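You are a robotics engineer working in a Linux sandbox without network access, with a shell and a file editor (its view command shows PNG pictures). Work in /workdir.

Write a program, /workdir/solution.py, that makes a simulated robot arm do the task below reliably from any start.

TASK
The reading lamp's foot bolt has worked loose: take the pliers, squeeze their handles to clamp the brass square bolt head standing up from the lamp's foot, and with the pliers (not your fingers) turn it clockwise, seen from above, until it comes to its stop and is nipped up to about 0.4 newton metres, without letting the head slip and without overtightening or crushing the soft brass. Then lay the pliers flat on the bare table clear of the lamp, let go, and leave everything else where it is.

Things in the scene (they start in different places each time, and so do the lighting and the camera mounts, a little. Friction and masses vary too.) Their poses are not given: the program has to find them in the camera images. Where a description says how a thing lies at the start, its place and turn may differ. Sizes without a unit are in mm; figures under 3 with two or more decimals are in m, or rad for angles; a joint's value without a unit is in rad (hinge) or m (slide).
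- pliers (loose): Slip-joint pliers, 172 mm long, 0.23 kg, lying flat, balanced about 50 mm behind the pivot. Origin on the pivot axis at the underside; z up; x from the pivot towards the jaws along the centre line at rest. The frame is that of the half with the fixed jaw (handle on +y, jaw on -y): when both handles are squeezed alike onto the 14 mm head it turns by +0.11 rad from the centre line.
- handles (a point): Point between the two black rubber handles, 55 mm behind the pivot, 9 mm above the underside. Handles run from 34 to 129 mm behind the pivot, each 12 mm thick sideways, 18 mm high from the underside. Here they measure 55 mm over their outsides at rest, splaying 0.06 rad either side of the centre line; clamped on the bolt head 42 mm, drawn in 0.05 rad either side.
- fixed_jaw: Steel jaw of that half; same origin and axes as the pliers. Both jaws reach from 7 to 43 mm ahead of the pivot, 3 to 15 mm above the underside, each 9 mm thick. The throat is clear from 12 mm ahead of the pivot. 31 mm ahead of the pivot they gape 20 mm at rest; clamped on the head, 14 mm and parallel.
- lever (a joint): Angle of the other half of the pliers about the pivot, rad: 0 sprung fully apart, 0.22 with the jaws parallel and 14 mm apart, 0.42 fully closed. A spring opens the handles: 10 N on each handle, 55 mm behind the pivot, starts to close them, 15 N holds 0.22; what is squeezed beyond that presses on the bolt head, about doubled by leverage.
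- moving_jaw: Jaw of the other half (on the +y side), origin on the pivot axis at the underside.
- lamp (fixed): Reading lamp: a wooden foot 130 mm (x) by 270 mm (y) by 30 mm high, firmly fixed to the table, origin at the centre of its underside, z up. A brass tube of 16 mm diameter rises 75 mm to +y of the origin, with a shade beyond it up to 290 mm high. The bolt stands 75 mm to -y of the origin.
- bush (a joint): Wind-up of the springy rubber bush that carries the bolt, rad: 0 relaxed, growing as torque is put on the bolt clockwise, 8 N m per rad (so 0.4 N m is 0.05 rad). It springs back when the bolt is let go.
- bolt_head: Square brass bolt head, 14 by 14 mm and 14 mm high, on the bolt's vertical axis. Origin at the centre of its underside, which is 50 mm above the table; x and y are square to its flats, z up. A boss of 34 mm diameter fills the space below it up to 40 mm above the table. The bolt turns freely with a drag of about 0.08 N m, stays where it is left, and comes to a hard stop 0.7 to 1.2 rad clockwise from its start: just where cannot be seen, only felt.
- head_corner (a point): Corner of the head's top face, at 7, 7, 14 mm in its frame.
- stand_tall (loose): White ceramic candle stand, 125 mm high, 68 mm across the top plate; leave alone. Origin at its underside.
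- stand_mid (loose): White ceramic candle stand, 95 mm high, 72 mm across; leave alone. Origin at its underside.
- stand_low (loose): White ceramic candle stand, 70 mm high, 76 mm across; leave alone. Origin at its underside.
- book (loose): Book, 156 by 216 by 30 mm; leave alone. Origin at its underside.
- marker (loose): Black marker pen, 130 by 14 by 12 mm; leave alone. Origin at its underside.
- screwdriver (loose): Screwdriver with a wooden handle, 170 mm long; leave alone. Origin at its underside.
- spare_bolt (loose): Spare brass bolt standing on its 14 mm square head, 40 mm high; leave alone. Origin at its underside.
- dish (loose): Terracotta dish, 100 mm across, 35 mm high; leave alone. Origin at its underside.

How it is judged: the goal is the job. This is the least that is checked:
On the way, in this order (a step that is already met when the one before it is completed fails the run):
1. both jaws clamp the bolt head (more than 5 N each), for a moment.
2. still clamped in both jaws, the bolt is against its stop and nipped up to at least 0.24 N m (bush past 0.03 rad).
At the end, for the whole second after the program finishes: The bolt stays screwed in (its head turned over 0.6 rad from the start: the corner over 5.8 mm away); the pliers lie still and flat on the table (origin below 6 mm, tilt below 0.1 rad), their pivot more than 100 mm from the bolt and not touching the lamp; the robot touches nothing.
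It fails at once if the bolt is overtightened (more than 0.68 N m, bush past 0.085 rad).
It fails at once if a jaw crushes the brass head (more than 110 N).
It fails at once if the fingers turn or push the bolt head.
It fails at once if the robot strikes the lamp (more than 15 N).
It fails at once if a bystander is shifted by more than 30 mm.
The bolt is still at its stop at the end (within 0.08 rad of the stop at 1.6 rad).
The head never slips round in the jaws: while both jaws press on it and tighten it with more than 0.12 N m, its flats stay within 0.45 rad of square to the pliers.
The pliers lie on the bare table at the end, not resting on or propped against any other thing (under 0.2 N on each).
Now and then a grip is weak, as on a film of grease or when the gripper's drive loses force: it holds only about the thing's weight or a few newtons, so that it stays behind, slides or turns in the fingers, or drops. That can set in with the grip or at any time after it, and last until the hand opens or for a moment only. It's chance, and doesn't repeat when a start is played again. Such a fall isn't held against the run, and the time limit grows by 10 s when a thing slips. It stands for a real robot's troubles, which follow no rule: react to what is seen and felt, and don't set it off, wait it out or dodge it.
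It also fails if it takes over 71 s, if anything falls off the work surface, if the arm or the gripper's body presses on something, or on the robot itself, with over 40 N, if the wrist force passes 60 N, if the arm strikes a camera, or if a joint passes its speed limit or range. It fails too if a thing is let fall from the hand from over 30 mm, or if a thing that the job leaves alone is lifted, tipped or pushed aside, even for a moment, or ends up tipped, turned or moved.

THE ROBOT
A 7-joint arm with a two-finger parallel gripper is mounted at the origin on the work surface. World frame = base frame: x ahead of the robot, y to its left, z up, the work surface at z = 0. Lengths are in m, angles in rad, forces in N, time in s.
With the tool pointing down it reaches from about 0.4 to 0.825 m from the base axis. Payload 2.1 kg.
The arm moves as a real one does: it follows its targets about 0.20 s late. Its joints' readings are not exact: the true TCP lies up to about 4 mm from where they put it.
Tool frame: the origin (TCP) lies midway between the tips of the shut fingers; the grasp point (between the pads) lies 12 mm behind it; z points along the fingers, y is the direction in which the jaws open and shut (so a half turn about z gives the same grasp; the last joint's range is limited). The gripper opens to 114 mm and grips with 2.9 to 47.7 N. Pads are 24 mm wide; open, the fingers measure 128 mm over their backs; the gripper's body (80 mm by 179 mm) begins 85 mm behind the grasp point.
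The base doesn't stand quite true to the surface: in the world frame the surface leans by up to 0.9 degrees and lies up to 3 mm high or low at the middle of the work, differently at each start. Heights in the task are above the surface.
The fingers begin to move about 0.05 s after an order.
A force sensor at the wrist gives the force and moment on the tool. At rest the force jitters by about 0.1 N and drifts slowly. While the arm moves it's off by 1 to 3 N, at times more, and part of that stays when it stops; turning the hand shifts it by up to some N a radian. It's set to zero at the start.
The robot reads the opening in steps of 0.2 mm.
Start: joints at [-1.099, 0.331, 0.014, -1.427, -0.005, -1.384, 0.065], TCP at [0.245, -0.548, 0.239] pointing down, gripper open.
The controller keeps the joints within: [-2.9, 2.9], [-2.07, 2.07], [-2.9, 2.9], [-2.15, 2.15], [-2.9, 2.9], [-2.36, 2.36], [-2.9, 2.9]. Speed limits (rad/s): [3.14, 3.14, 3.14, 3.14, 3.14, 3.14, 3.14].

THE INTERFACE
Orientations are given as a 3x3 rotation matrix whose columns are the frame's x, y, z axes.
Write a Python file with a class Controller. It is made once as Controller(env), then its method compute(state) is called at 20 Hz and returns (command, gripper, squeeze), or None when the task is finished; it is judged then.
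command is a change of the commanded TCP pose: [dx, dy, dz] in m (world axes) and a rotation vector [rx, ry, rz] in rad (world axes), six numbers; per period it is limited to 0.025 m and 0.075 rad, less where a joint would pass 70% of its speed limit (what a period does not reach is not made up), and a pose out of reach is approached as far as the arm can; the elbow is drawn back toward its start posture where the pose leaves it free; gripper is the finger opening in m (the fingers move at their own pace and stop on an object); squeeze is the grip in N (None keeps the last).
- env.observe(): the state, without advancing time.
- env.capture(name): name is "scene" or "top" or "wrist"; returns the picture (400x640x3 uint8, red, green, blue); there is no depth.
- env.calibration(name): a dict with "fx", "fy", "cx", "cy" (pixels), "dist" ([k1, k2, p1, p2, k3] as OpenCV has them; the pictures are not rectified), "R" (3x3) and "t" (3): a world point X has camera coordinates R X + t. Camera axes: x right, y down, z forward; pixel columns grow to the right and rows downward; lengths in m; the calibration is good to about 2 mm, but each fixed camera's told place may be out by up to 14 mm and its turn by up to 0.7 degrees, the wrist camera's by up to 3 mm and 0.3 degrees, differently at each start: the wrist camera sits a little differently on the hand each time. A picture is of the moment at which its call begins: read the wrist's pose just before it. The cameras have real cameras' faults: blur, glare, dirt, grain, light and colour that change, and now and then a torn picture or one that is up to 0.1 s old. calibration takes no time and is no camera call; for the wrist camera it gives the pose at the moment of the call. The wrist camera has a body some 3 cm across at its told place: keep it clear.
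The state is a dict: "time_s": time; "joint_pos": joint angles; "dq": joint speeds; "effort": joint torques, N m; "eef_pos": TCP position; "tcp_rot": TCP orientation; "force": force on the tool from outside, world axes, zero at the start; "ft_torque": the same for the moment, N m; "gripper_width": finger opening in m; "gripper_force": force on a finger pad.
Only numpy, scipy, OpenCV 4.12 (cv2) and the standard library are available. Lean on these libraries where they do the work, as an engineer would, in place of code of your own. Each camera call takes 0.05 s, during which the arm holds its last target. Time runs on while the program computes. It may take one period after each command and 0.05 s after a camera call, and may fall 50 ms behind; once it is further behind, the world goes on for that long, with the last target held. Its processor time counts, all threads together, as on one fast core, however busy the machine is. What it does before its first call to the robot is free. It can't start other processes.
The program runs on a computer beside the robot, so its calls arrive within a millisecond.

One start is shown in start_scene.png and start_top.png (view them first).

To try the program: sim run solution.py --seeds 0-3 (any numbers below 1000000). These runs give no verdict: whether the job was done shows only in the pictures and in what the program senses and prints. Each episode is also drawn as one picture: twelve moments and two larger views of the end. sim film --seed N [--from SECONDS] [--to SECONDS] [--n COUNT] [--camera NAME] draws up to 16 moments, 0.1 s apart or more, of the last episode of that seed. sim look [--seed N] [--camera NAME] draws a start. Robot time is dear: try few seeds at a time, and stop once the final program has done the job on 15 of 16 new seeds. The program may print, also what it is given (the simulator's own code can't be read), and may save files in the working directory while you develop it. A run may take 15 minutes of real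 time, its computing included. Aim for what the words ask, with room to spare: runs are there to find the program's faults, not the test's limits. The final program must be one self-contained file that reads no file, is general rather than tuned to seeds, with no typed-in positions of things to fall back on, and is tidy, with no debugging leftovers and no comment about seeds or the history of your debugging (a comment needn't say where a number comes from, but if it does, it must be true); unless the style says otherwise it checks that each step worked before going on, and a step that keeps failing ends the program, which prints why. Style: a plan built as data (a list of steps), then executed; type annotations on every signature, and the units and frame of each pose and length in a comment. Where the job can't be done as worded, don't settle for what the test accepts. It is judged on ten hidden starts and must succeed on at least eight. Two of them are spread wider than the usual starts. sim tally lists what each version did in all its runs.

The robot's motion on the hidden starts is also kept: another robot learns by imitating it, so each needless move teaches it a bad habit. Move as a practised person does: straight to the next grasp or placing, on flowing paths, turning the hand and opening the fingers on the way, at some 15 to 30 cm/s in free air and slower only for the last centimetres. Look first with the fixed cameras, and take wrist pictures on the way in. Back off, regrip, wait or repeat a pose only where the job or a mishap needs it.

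View /workdir/start_scene.png

View /workdir/start_top.png

```bash
cd /workdir; ls -la; sim --help; sim run --help; sim look --help; sim film --help; nproc; python3 -V
```

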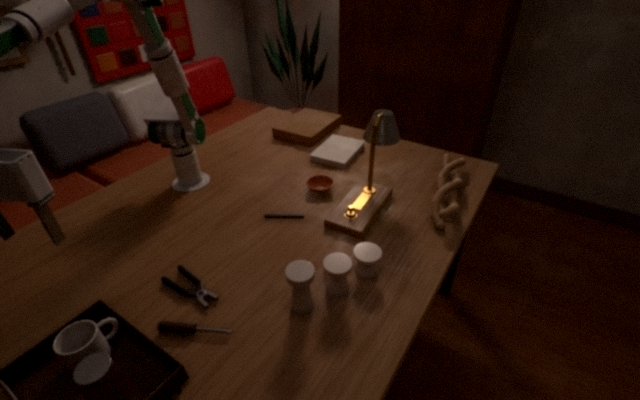

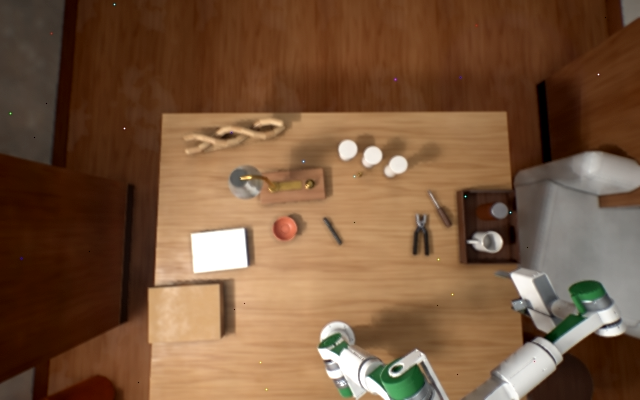

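```text
total 652
drwxr-xr-x  3 agent agent   4096 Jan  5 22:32 .
drwxr-xr-x 23 root  root    4096 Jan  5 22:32 ..
drwxr-xr-x  2 agent agent   4096 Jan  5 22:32 pics
-rw-r--r--  1 agent agent 379574 Jan  1  1970 start_scene.png
-rw-r--r--  1 agent agent 273048 Jan  1  1970 start_top.png
usage: sim [-h] {run,look,film,tally} ...

positional arguments:
  {run,look,film,tally}

options:
  -h, --help            show this help message and exit
usage: sim run [-h] [--seeds SEEDS] [--film] program

positional arguments:
  program

options:
  -h, --help     show this help message and exit
  --seeds SEEDS
  --film
usage: sim look [-h] [--seed SEED] [--camera CAMERA]

options:
  -h, --help       show this help message and exit
  --seed SEED
  --camera CAMERA
usage: sim film [-h] [--seed SEED] [--from START] [--to STOP] [--n N]
                [--camera CAMERA]

options:
  -h, --help       show this help message and exit
  --seed SEED
  --from START
  --to STOP
  --n N
  --camera CAMERA
4
Python 3.13.15
```

```bash
cd /workdir; mkdir -p data dev; cat > dev/probe0.py <<'E'
import numpy as np, pickle, time, os
class Controller:
    def __init__(s, env):
        s.env=env
    def compute(s, st):
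        d={'st':st}
        for n in ['top','scene','wrist']:
            d[n]=(s.env.calibration(n),[s.env.capture(n) for _ in range(3 if n!='wrist' else 1)])
        f='/workdir/data/p0_%d.pkl'%(time.time_ns())
        pickle.dump(d,open(f,'wb')); print(f, os.getcwd())
        return None
E
time sim run dev/probe0.py --seeds 0-11; ls data pics; sim tally
```

```text
seed 0: ran (1.65 s)
  peaks (forces smoothed over 0.04 s; joint_speed as a share of its limit): {'wrist_N': 0.28, 'joint_speed': 0.0}
  printed:
    /workdir/data/p0_1799188366204219786.pkl /workdir
seed 1: ran (1.65 s)
  peaks (forces smoothed over 0.04 s; joint_speed as a share of its limit): {'wrist_N': 0.34, 'joint_speed': 0.01}
  printed:
    /workdir/data/p0_1799188366146701845.pkl /workdir
seed 2: ran (1.65 s)
  peaks (forces smoothed over 0.04 s; joint_speed as a share of its limit): {'wrist_N': 0.32, 'joint_speed': 0.0}
  printed:
    /workdir/data/p0_1799188366339230762.pkl /workdir
seed 3: ran (1.65 s)
  peaks (forces smoothed over 0.04 s; joint_speed as a share of its limit): {'wrist_N': 0.24, 'joint_speed': 0.0}
  printed:
    /workdir/data/p0_1799188365985431429.pkl /workdir
seed 4: ran (1.65 s)
  peaks (forces smoothed over 0.04 s; joint_speed as a share of its limit): {'wrist_N': 0.26, 'joint_speed': 0.01}
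  printed:
    /workdir/data/p0_1799188371483308142.pkl /workdir
seed 5: ran (1.65 s)
  peaks (forces smoothed over 0.04 s; joint_speed as a share of its limit): {'wrist_N': 0.22, 'joint_speed': 0.0}
  printed:
    /workdir/data/p0_1799188371593643991.pkl /workdir
seed 6: ran (1.65 s)
  peaks (forces smoothed over 0.04 s; joint_speed as a share of its limit): {'wrist_N': 0.19, 'joint_speed': 0.0}
  printed:
    /workdir/data/p0_1799188371744974199.pkl /workdir
seed 7: ran (1.65 s)
  peaks (forces smoothed over 0.04 s; joint_speed as a share of its limit): {'wrist_N': 0.45, 'joint_speed': 0.01}
  printed:
    /workdir/data/p0_1799188372184978173.pkl /workdir
seed 8: ran (1.65 s)
  peaks (forces smoothed over 0.04 s; joint_speed as a share of its limit): {'wrist_N': 0.18, 'joint_speed': 0.0}
  printed:
    /workdir/data/p0_1799188376871255595.pkl /workdir
seed 9: ran (1.65 s)
  peaks (forces smoothed over 0.04 s; joint_speed as a share of its limit): {'wrist_N': 0.39, 'joint_speed': 0.01}
  printed:
    /workdir/data/p0_1799188376883173894.pkl /workdir
seed 10: ran (1.65 s)
  peaks (forces smoothed over 0.04 s; joint_speed as a share of its limit): {'wrist_N': 0.16, 'joint_speed': 0.0}
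  printed:
    /workdir/data/p0_1799188377243397172.pkl /workdir
seed 11: ran (1.65 s)
  peaks (forces smoothed over 0.04 s; joint_speed as a share of its limit): {'wrist_N': 0.02, 'joint_speed': 0.0}
  printed:
    /workdir/data/p0_1799188377775297182.pkl /workdir
12 run
data:
p0_1799188365985431429.pkl
p0_1799188366146701845.pkl
p0_1799188366204219786.pkl
p0_1799188366339230762.pkl
p0_1799188371483308142.pkl
p0_1799188371593643991.pkl
p0_1799188371744974199.pkl
p0_1799188372184978173.pkl
p0_1799188376871255595.pkl
p0_1799188376883173894.pkl
p0_1799188377243397172.pkl
p0_1799188377775297182.pkl

pics:
version 1, dev/probe0.py: 12 runs, on seeds 0-11; peak wrist force 0 N, highest fall 0 mm, largest shift of a thing to be left alone 0 mm
The program as it stands hasn't run.

real	0m17.160s
user	0m0.022s
sys	0m0.008s
```

```bash
cd /workdir/data; i=0; for f in 6204219786 6146701845 6339230762 5985431429 1483308142 1593643991 1744974199 2184978173 6871255595 6883173894 7243397172 7775297182; do mv p0_*$f.pkl s$i.pkl; i=$((i+1)); done; cd ..; cat > dev/v0.py <<'E'
import pickle, numpy as np, cv2
np.set_printoptions(precision=4,suppress=True)
D=[pickle.load(open(f'data/s{i}.pkl','rb')) for i in range(12)]
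print(D[0]['st'])
for d in D[:3]:
  for n in ['top','scene','wrist']:
    c=d[n][0]; R=np.array(c['R']);t=np.array(c['t'])
    print(n,c['fx'],c['fy'],c['cx'],c['cy'],c['dist'],-R.T@t,R.ravel())
    if n=='wrist':
        Rt=np.array(d['st']['tcp_rot']); print(' in tool',Rt.T@(-R.T@t-d['st']['eef_pos']),'\n',Rt.T@R.T)
for n in ['top','scene']:
    cv2.imwrite(f'pics/all_{n}.png',np.vstack([np.hstack([D[3*r+c][n][1][0] for c in range(3)]) for r in range(4)])[...,::-1])
cv2.imwrite('pics/w.png',np.hstack([D[c]['wrist'][1][0] for c in range(2)])[...,::-1])
E
python3 dev/v0.py
```

View /workdir/pics/all_top.png

View /workdir/pics/all_scene.png

View /workdir/pics/w.png

```text
{'time_s': 0.0, 'joint_pos': array([-1.0974,  0.3348,  0.0174, -1.4273,  0.0002, -1.3836,  0.066 ]), 'dq': array([-0.0032, -0.0003, -0.0034,  0.    , -0.013 ,  0.0026, -0.0012]), 'effort': array([ -0.0953, -19.0197,  -0.9755,  12.5228,  -0.4397,  -0.2716,
         0.0215]), 'eef_pos': array([ 0.2492, -0.5461,  0.2357]), 'tcp_rot': array([[ 0.4112, -0.9115,  0.0033],
       [-0.9115, -0.4112,  0.0063],
       [-0.0044, -0.0056, -1.    ]]), 'force': array([0., 0., 0.]), 'ft_torque': array([-0.0014, -0.0009, -0.0021]), 'gripper_force': 0.0, 'gripper_width': 0.11358900000000001}
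top 291.7277777777778 291.7277777777778 318.5 200.09444444444443 [0. 0. 0. 0. 0.] [0.4691 0.057  1.2091] [-0.013  -0.9999 -0.0069 -0.9956  0.0136 -0.0923  0.0924  0.0057 -0.9957]
scene 358.1666666666667 358.00000000000006 320.3333333333333 199.83333333333334 [-0.028   0.0185  0.      0.      0.    ] [ 1.0444 -0.7008  0.7509] [ 0.8463  0.5327  0.0047  0.319  -0.4997 -0.8053 -0.4267  0.683  -0.5928]
wrist 360.3333333333333 360.1666666666667 320.3333333333333 199.83333333333334 [-0.028   0.0185  0.      0.      0.    ] [ 0.2959 -0.6121  0.4144] [-0.9118 -0.4106 -0.0052 -0.3966  0.8772  0.2708 -0.1067  0.2489 -0.9626]
 in tool [ 0.0787 -0.0165 -0.1789] 
 [[-0.0006 -0.9638 -0.2666]
 [ 1.     -0.0007  0.0002]
 [-0.0004 -0.2666  0.9638]]
top 291.7277777777778 291.7277777777778 318.5 200.09444444444443 [0. 0. 0. 0. 0.] [0.4566 0.0817 1.2225] [-0.0199 -0.9998 -0.007  -0.9957  0.0205 -0.0904  0.0906  0.0051 -0.9959]
scene 358.1666666666667 358.00000000000006 320.3333333333333 199.83333333333334 [-0.028   0.0185  0.      0.      0.    ] [ 1.0592 -0.713   0.7032] [ 0.8491  0.5283 -0.0008  0.2986 -0.4812 -0.8241 -0.4358  0.6995 -0.5664]
wrist 360.3333333333333 360.1666666666667 320.3333333333333 199.83333333333334 [-0.028   0.0185  0.      0.      0.    ] [ 0.2933 -0.6115  0.4152] [-0.9125 -0.409  -0.005  -0.3951  0.8782  0.2694 -0.1058  0.2478 -0.963 ]
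 in tool [ 0.0787 -0.0163 -0.1789] 
 [[-0.0009 -0.9638 -0.2665]
 [ 1.     -0.0009  0.    ]
 [-0.0002 -0.2665  0.9638]]
top 291.7277777777778 291.7277777777778 318.5 200.09444444444443 [0. 0. 0. 0. 0.] [0.4566 0.081  1.2347] [ 0.0132 -0.9998  0.0138 -0.9945 -0.0146 -0.1041  0.1043 -0.0123 -0.9945]
scene 358.1666666666667 358.00000000000006 320.3333333333333 199.83333333333334 [-0.028   0.0185  0.      0.      0.    ] [ 1.059  -0.6895  0.7255] [ 0.8437  0.5367 -0.0095  0.3121 -0.5048 -0.8048 -0.4367  0.6761 -0.5934]
wrist 360.3333333333333 360.1666666666667 320.3333333333333 199.83333333333334 [-0.028   0.0185  0.      0.      0.    ] [ 0.2951 -0.6104  0.415 ] [-0.9119 -0.4104 -0.0051 -0.3963  0.8773  0.2708 -0.1067  0.249  -0.9626]
 in tool [ 0.0787 -0.0169 -0.1789] 
 [[-0.0001 -0.9638 -0.2665]
 [ 1.     -0.0001  0.0001]
 [-0.0002 -0.2665  0.9638]]
```

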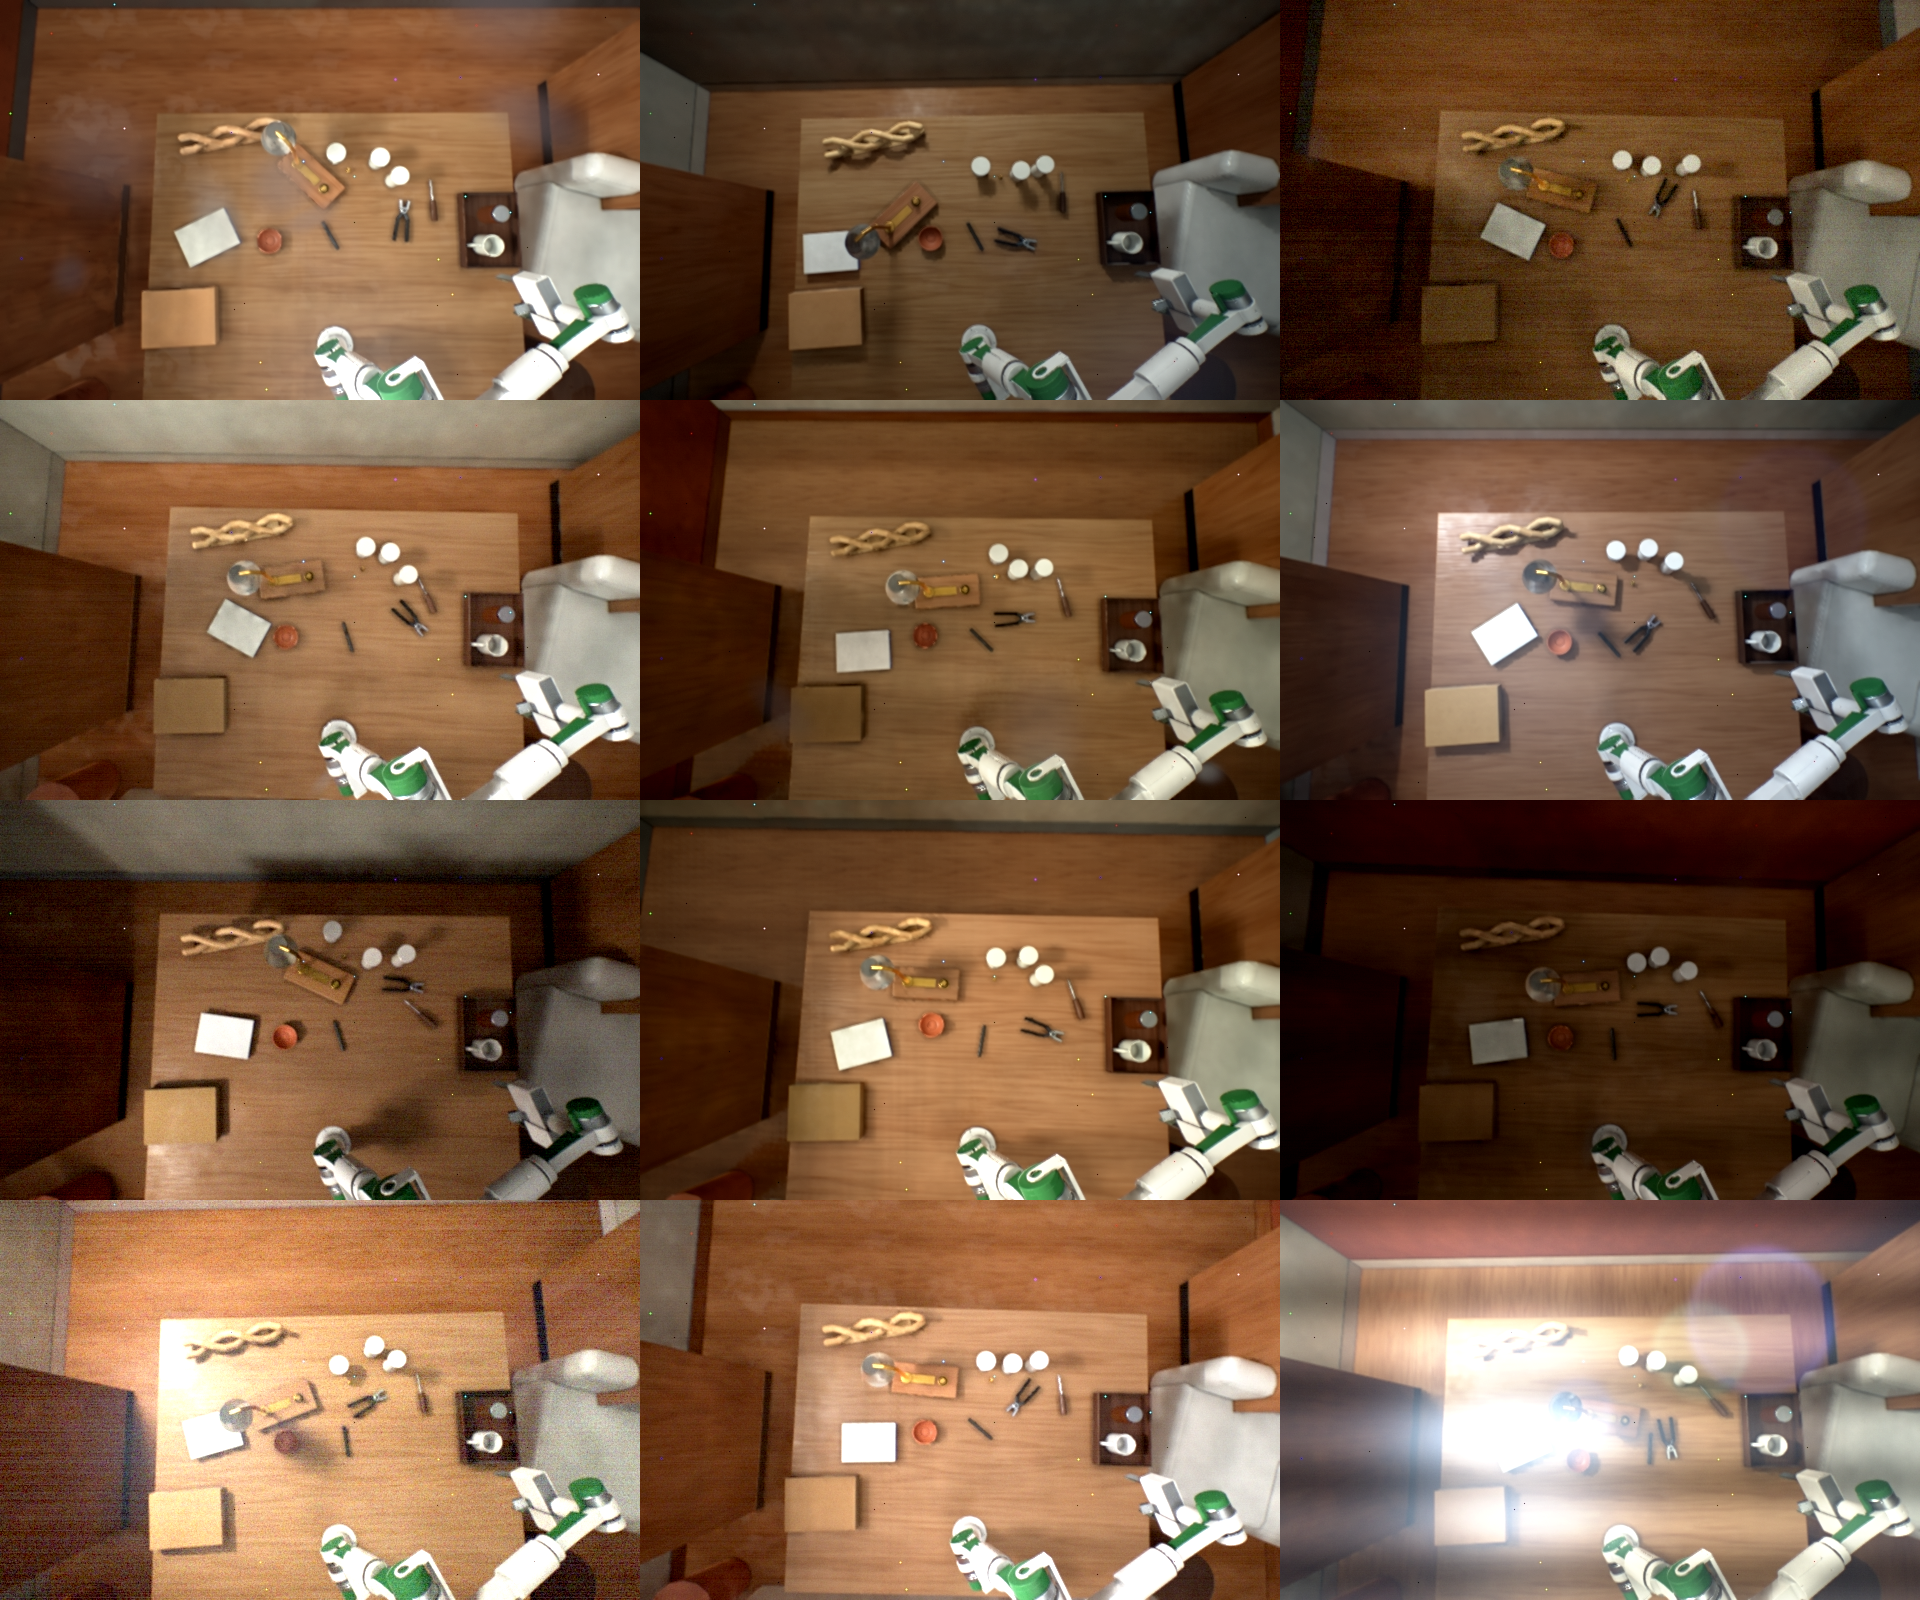

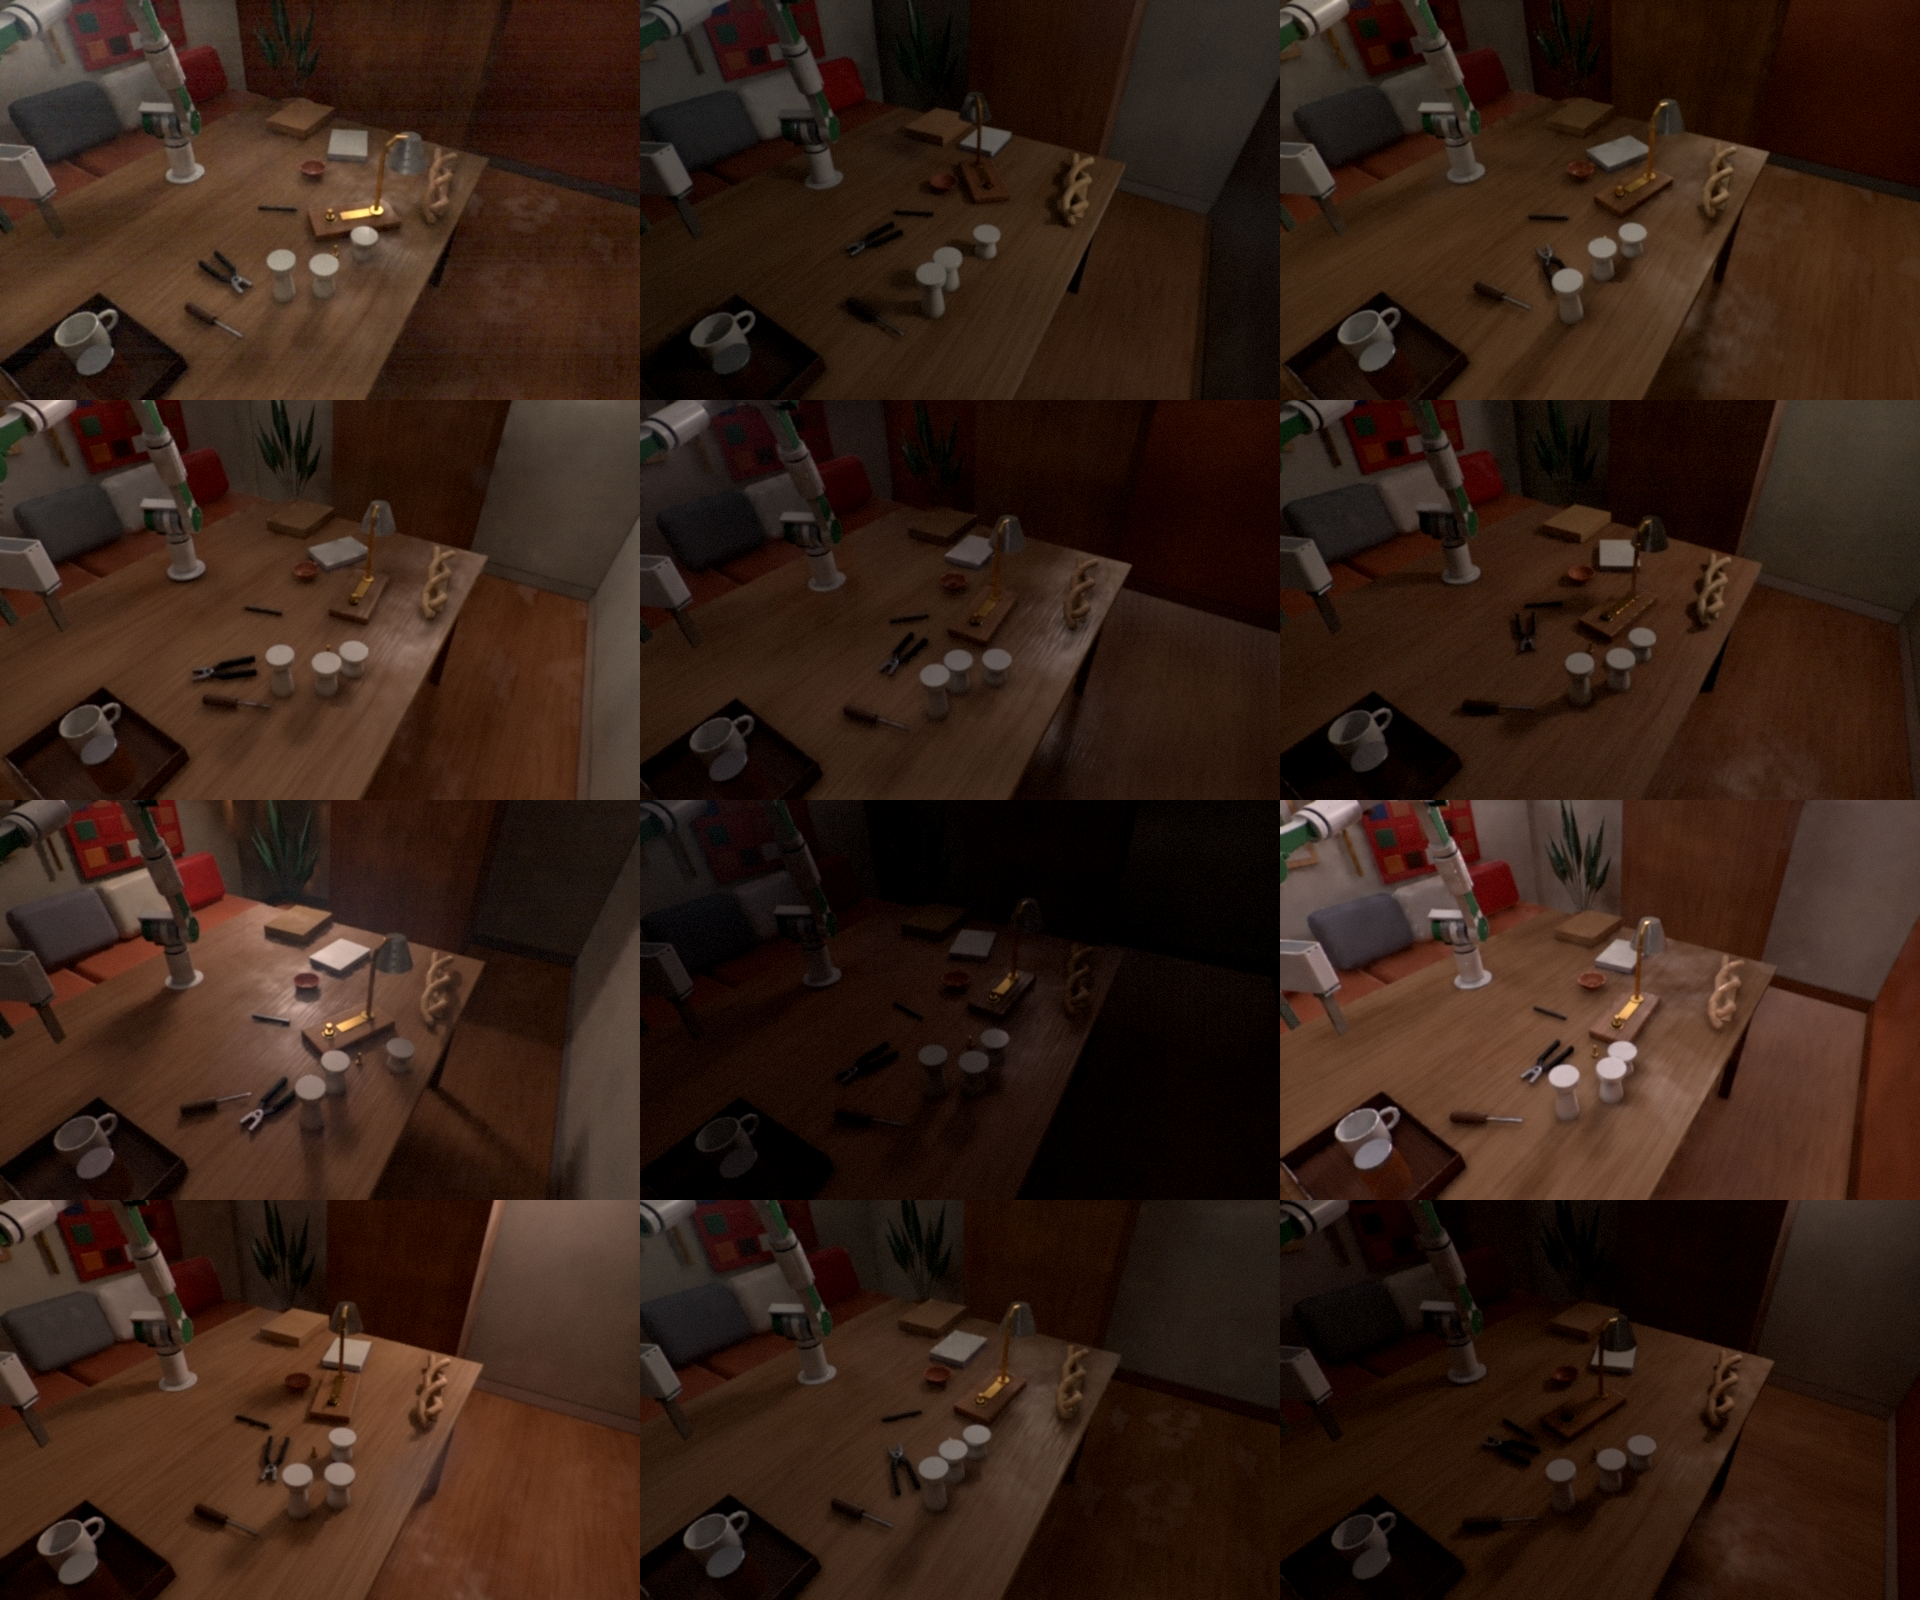

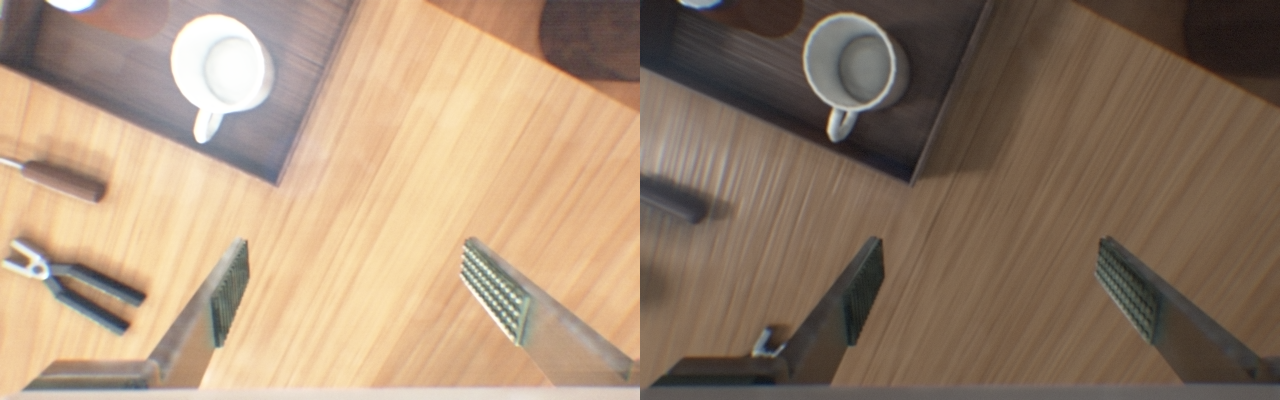

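```bash
cd /workdir; cat > dev/v1.py <<'E'
import pickle, numpy as np, cv2
D=[pickle.load(open(f'data/s{i}.pkl','rb')) for i in range(12)]
def proj(c,P):
    X=P@np.array(c['R']).T+c['t']; x=X[...,0]/X[...,2];y=X[...,1]/X[...,2];r=x*x+y*y;k=1+c['dist'][0]*r+c['dist'][1]*r*r
    return np.stack([c['fx']*x*k+c['cx'],c['fy']*y*k+c['cy']],-1).astype(np.float32)
def rect(d,n,z):
    xs=np.arange(.9,.3,-.0015);ys=np.arange(.5,-.45,-.0015)
    X,Y=np.meshgrid(xs,ys,indexing='ij');im=np.mean(d[n][1],0).astype(np.float32)
    o=cv2.remap(im,proj(d[n][0],np.stack([X,Y,X*0+z],-1)),None,cv2.INTER_CUBIC)
    return np.clip(o*min(110/np.median(o),255/np.percentile(o,97)),0,255).astype(np.uint8)
for n in ['top','scene']:
    cv2.imwrite(f'pics/all_{n}.png',np.vstack([np.hstack([rect(D[3*r+c],n,.03) for c in range(3)]) for r in range(4)])[...,::-1])
E
python3 dev/v1.py
```

View /workdir/pics/all_top.png

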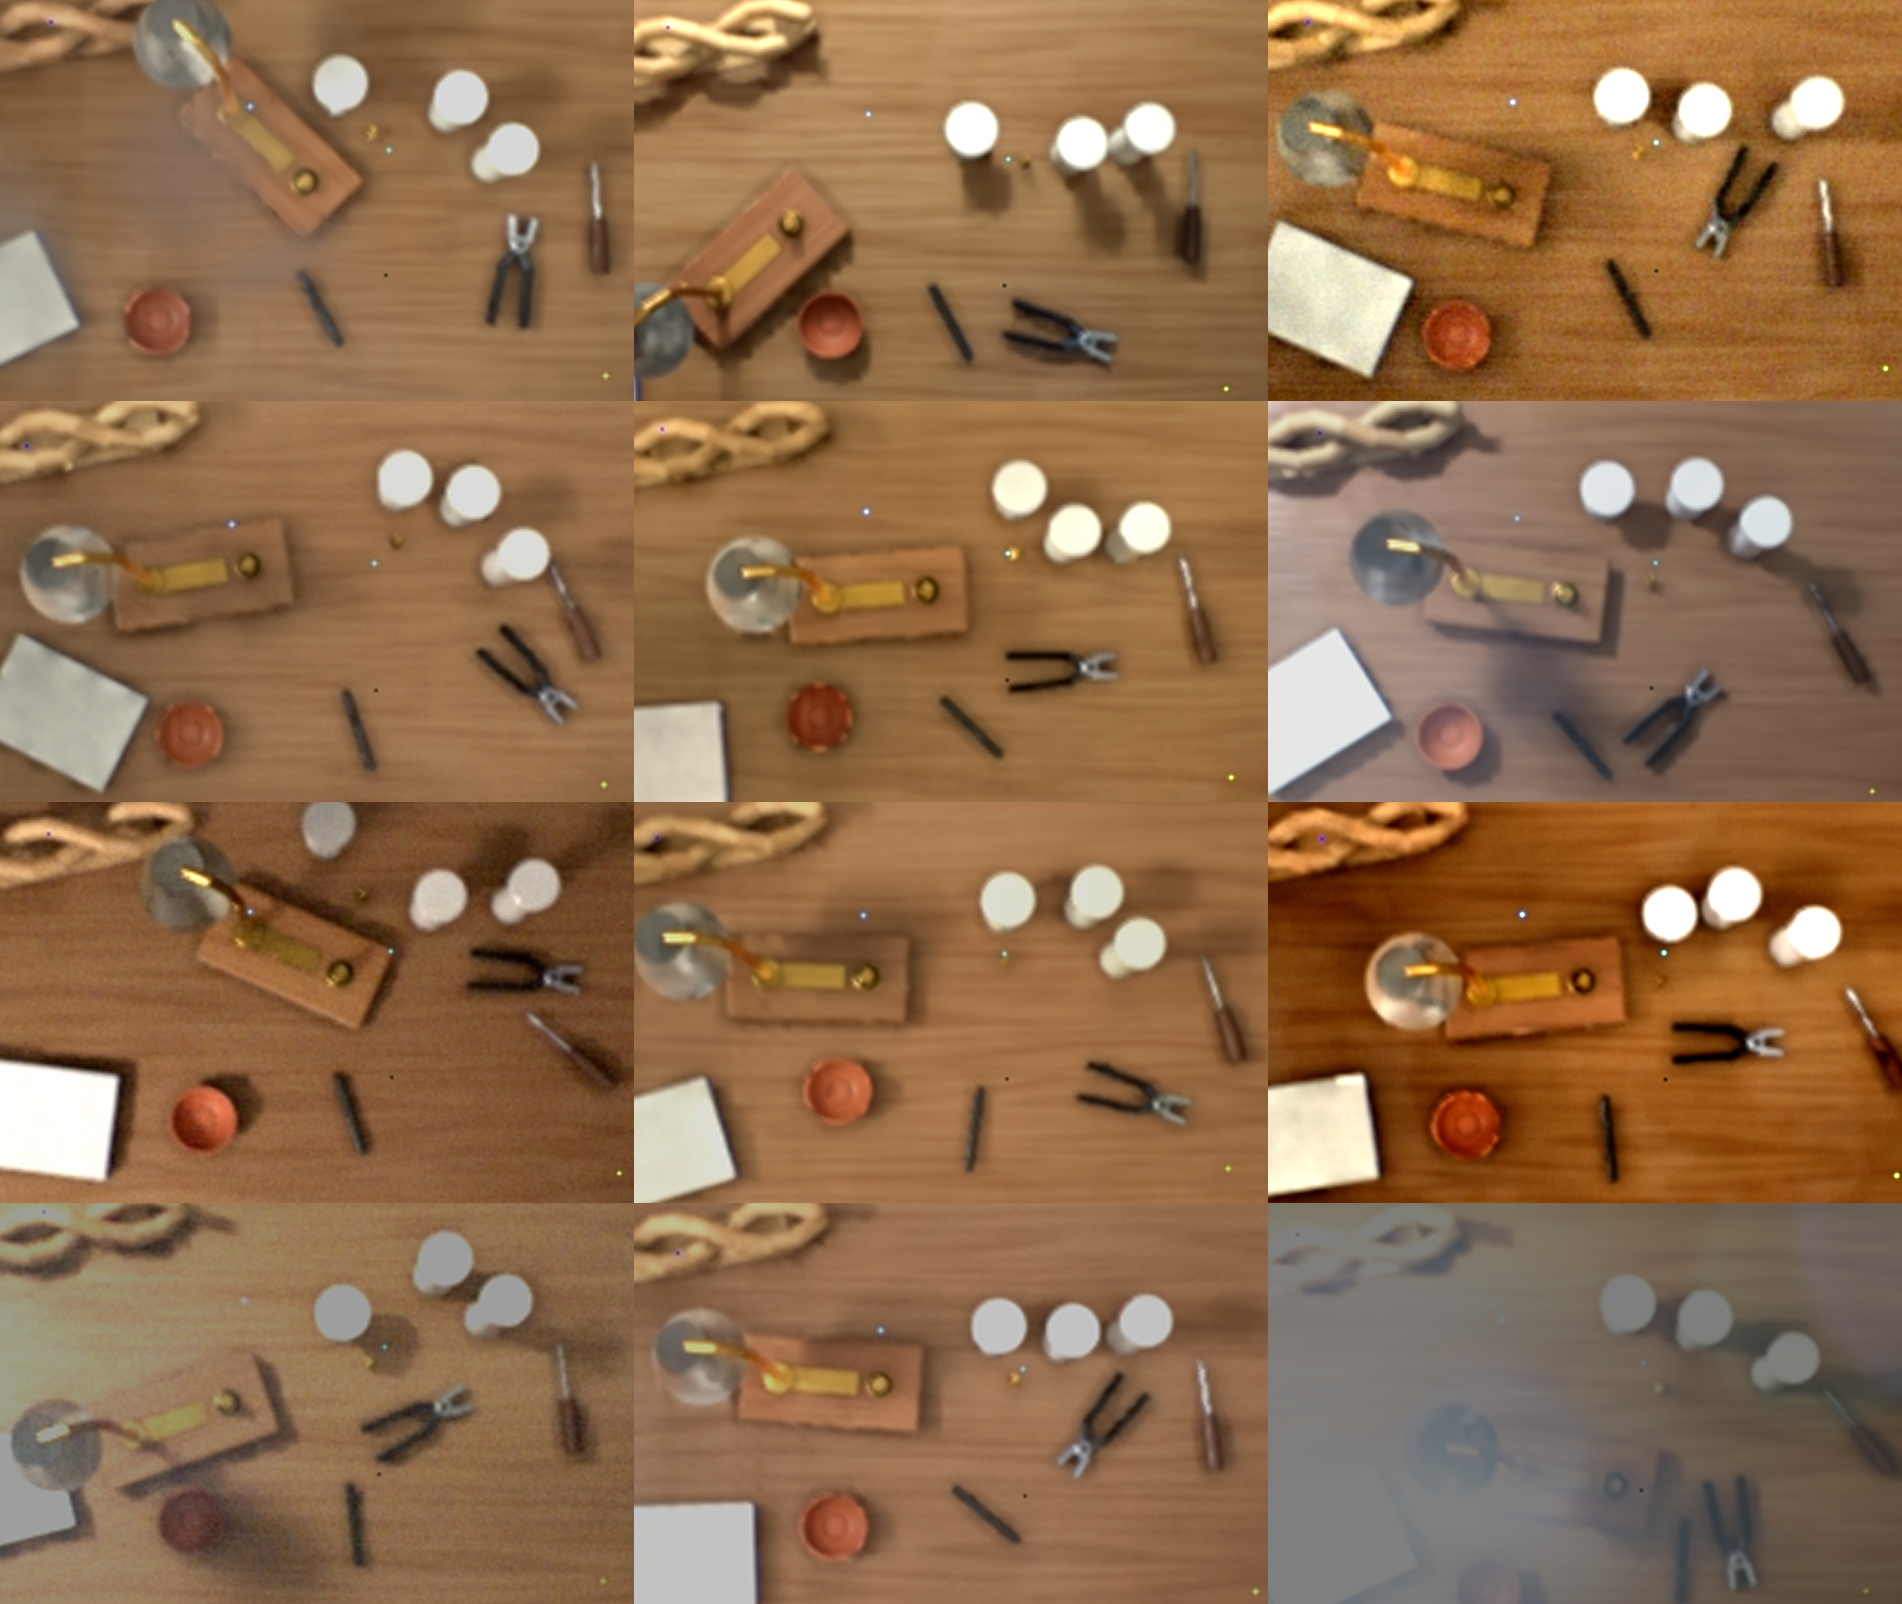

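```bash
cd /workdir; cat > dev/coarse.py <<'E'
import numpy as np, cv2
cv2.setNumThreads(1)
def proj(c,P):
    X=P@np.array(c['R']).T+c['t']; x=X[...,0]/X[...,2];y=X[...,1]/X[...,2];r=x*x+y*y;k=1+c['dist'][0]*r+c['dist'][1]*r*r
    return np.stack([c['fx']*x*k+c['cx'],c['fy']*y*k+c['cy']],-1).astype(np.float32)
S=.004
xs=np.arange(.2,.97,S);ys=np.arange(-.56,.62,S)
def rect(c,im,z):
    X,Y=np.meshgrid(xs,ys)
    return cv2.remap(im,proj(c,np.stack([X,Y,X*0+z],-1)),None,cv2.INTER_LINEAR,borderMode=cv2.BORDER_REPLICATE)
def rot(a): return np.array([[np.cos(a),-np.sin(a)],[np.sin(a),np.cos(a)]])
def opp(im):
    L=np.log(im+8); return np.dstack([L.mean(2),2.5*(L[...,0]-L[...,1]),1.5*(L[...,1]-L[...,2])]).astype(np.float32)
def field(o):
    o=cv2.GaussianBlur(o,(0,0),.7)
    gx=cv2.Sobel(o,-1,1,0);gy=cv2.Sobel(o,-1,0,1)
    a=(gx*gx).sum(2);b=(gy*gy).sum(2);c=(gx*gy).sum(2);e=a+b
    fl=np.exp(cv2.blur(np.log(e+1e-4),(31,31)))
    f=np.dstack([a-b,2*c])/(e+1.5*fl)[...,None]
    return f-cv2.blur(f,(21,21))
def lampmodel():
    P=[];N=[]
    def seg(a,b):
        a=np.array(a)/1e3;b=np.array(b)/1e3;n=int(np.linalg.norm(b-a)/.002)
        for t in np.linspace(0,1,n):P.append(a+t*(b-a));N.append(np.arctan2(*(b-a)[::-1])+np.pi/2)
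    for s in(1,-1):
        seg((65*s,-135),(65*s,135));seg((-65,135*s),(65,135*s))
        for k in range(2):seg((18*s,-42),(18*s,55))
    for k in range(2):
      seg((-18,-42),(18,-42))
      for a in np.linspace(0,6.28,50):P.append(np.array([.017*np.cos(a),-.075+.017*np.sin(a)]));N.append(a)
    return np.array(P),np.array(N)
def find_lamp(views):
    P,N=lampmodel();A=np.arange(90)*np.pi/45;h=40
    F=[field(rect(c,opp(im),.03)) for c,im in views]
    out=[]
    for a in A:
        T=np.zeros((2*h+1,2*h+1,2),np.float32);q=np.rint(P@rot(a).T/S).astype(int)+h
        np.add.at(T,(q[:,1],q[:,0]),np.c_[np.cos(2*(N+a)),np.sin(2*(N+a))]/len(N))
        out.append([cv2.matchTemplate(f,T,cv2.TM_CCORR) for f in F])
    out=np.array(out)
    from scipy.ndimage import maximum_filter
    sc=out[:,0]+maximum_filter(out[:,1],(3,13,13))
    k,j,i=np.unravel_index(sc.argmax(),sc.shape);best=sc.max()
    sc[np.arange(k-6,k+7)%90]=0
    return xs[i+h],ys[j+h],A[k],out[k,0,j,i],best,sc.max()
def find_pliers(c,im):
    g=rect(c,np.log(im.mean(2)+8),.012);g=g-cv2.GaussianBlur(g,(0,0),8)
    h=26;best=[]
    for a in np.arange(72)*np.pi/36:
        T=np.zeros(((2*h+1)*4,)*2,np.float32)
        def ln(p,q,w,v):
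            f=lambda p:tuple(np.rint(rot(a)@(np.array(p)+[43,0])+h*4+1.5).astype(int))
            cv2.line(T,f(p),f(q),v,w)
        for s in(1,-1):
            ln((-36,20.5*s),(-124,25.6*s),12,-1);ln((-36,20.5*s),(-12,7*s),11,-.8);ln((5,11*s),(39,15.5*s),9,.4)
        ln((0,0),(0,0),22,.4)
        T=cv2.GaussianBlur(cv2.resize(T,None,fx=.25,fy=.25,interpolation=cv2.INTER_AREA),(0,0),.8)
        r=cv2.matchTemplate(g,T,cv2.TM_CCOEFF_NORMED);_,m,_,(i,j)=cv2.minMaxLoc(r)
        best.append((m,*(np.array([xs[i+h],ys[j+h]])+rot(a)@[.043,0]),a))
    b=max(best)
    return b[1:]+(b[0],max([x[0] for x in best if abs((x[3]-b[3]+np.pi)%(2*np.pi)-np.pi)>.5]))
if __name__=='__main__':
    import pickle,time
    for i in range(12):
        d=pickle.load(open(f'data/s{i}.pkl','rb'));V=[(d[n][0],np.mean(d[n][1][:2],0).astype(np.float32)) for n in('top','scene')]
        t=time.time();l=find_lamp(V);t1=time.time();p=find_pliers(*V[0])
        print(i,np.round(l,3),np.round(p,3),round(t1-t,2),round(time.time()-t1,2))
E
python3 dev/coarse.py
```

```text
0 [0.676 0.096 5.515 0.425 0.756 0.579] [ 0.53  -0.283  6.109  0.804  0.65 ] 0.89 0.07
1 [0.512 0.316 0.768 0.384 0.69  0.511] [ 0.389 -0.178  4.451  0.778  0.646] 0.64 0.06
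2 [0.628 0.22  6.074 0.222 0.485 0.401] [ 0.563 -0.182  2.618  0.82   0.549] 0.63 0.06
3 [0.64  0.204 0.14  0.33  0.649 0.531] [ 0.458 -0.326  3.927  0.82   0.62 ] 0.64 0.06
4 [0.608 0.136 0.14  0.385 0.692 0.512] [ 0.504 -0.187  4.8    0.861  0.631] 0.64 0.06
5 [0.62  0.132 6.144 0.348 0.623 0.47 ] [ 0.454 -0.142  5.498  0.717  0.513] 0.65 0.06
6 [0.672 0.06  5.864 0.4   0.765 0.572] [ 0.644 -0.331  4.625  0.759  0.613] 0.63 0.06
7 [0.64  0.224 6.213 0.366 0.698 0.525] [ 0.449 -0.298  4.451  0.864  0.666] 0.65 0.06
8 [0.62  0.104 0.14  0.364 0.689 0.574] [ 0.54  -0.235  4.712  0.898  0.655] 0.65 0.07
9 [0.576 0.232 0.349 0.327 0.637 0.526] [ 0.598 -0.169  5.236  0.743  0.589] 0.66 0.07
10 [0.632 0.204 6.213 0.463 0.818 0.592] [ 0.535 -0.176  2.443  0.856  0.553] 0.68 0.07
11 [0.488 0.056 6.074 0.233 0.565 0.423] [ 0.366 -0.207  3.316  0.624  0.557] 0.66 0.07
```

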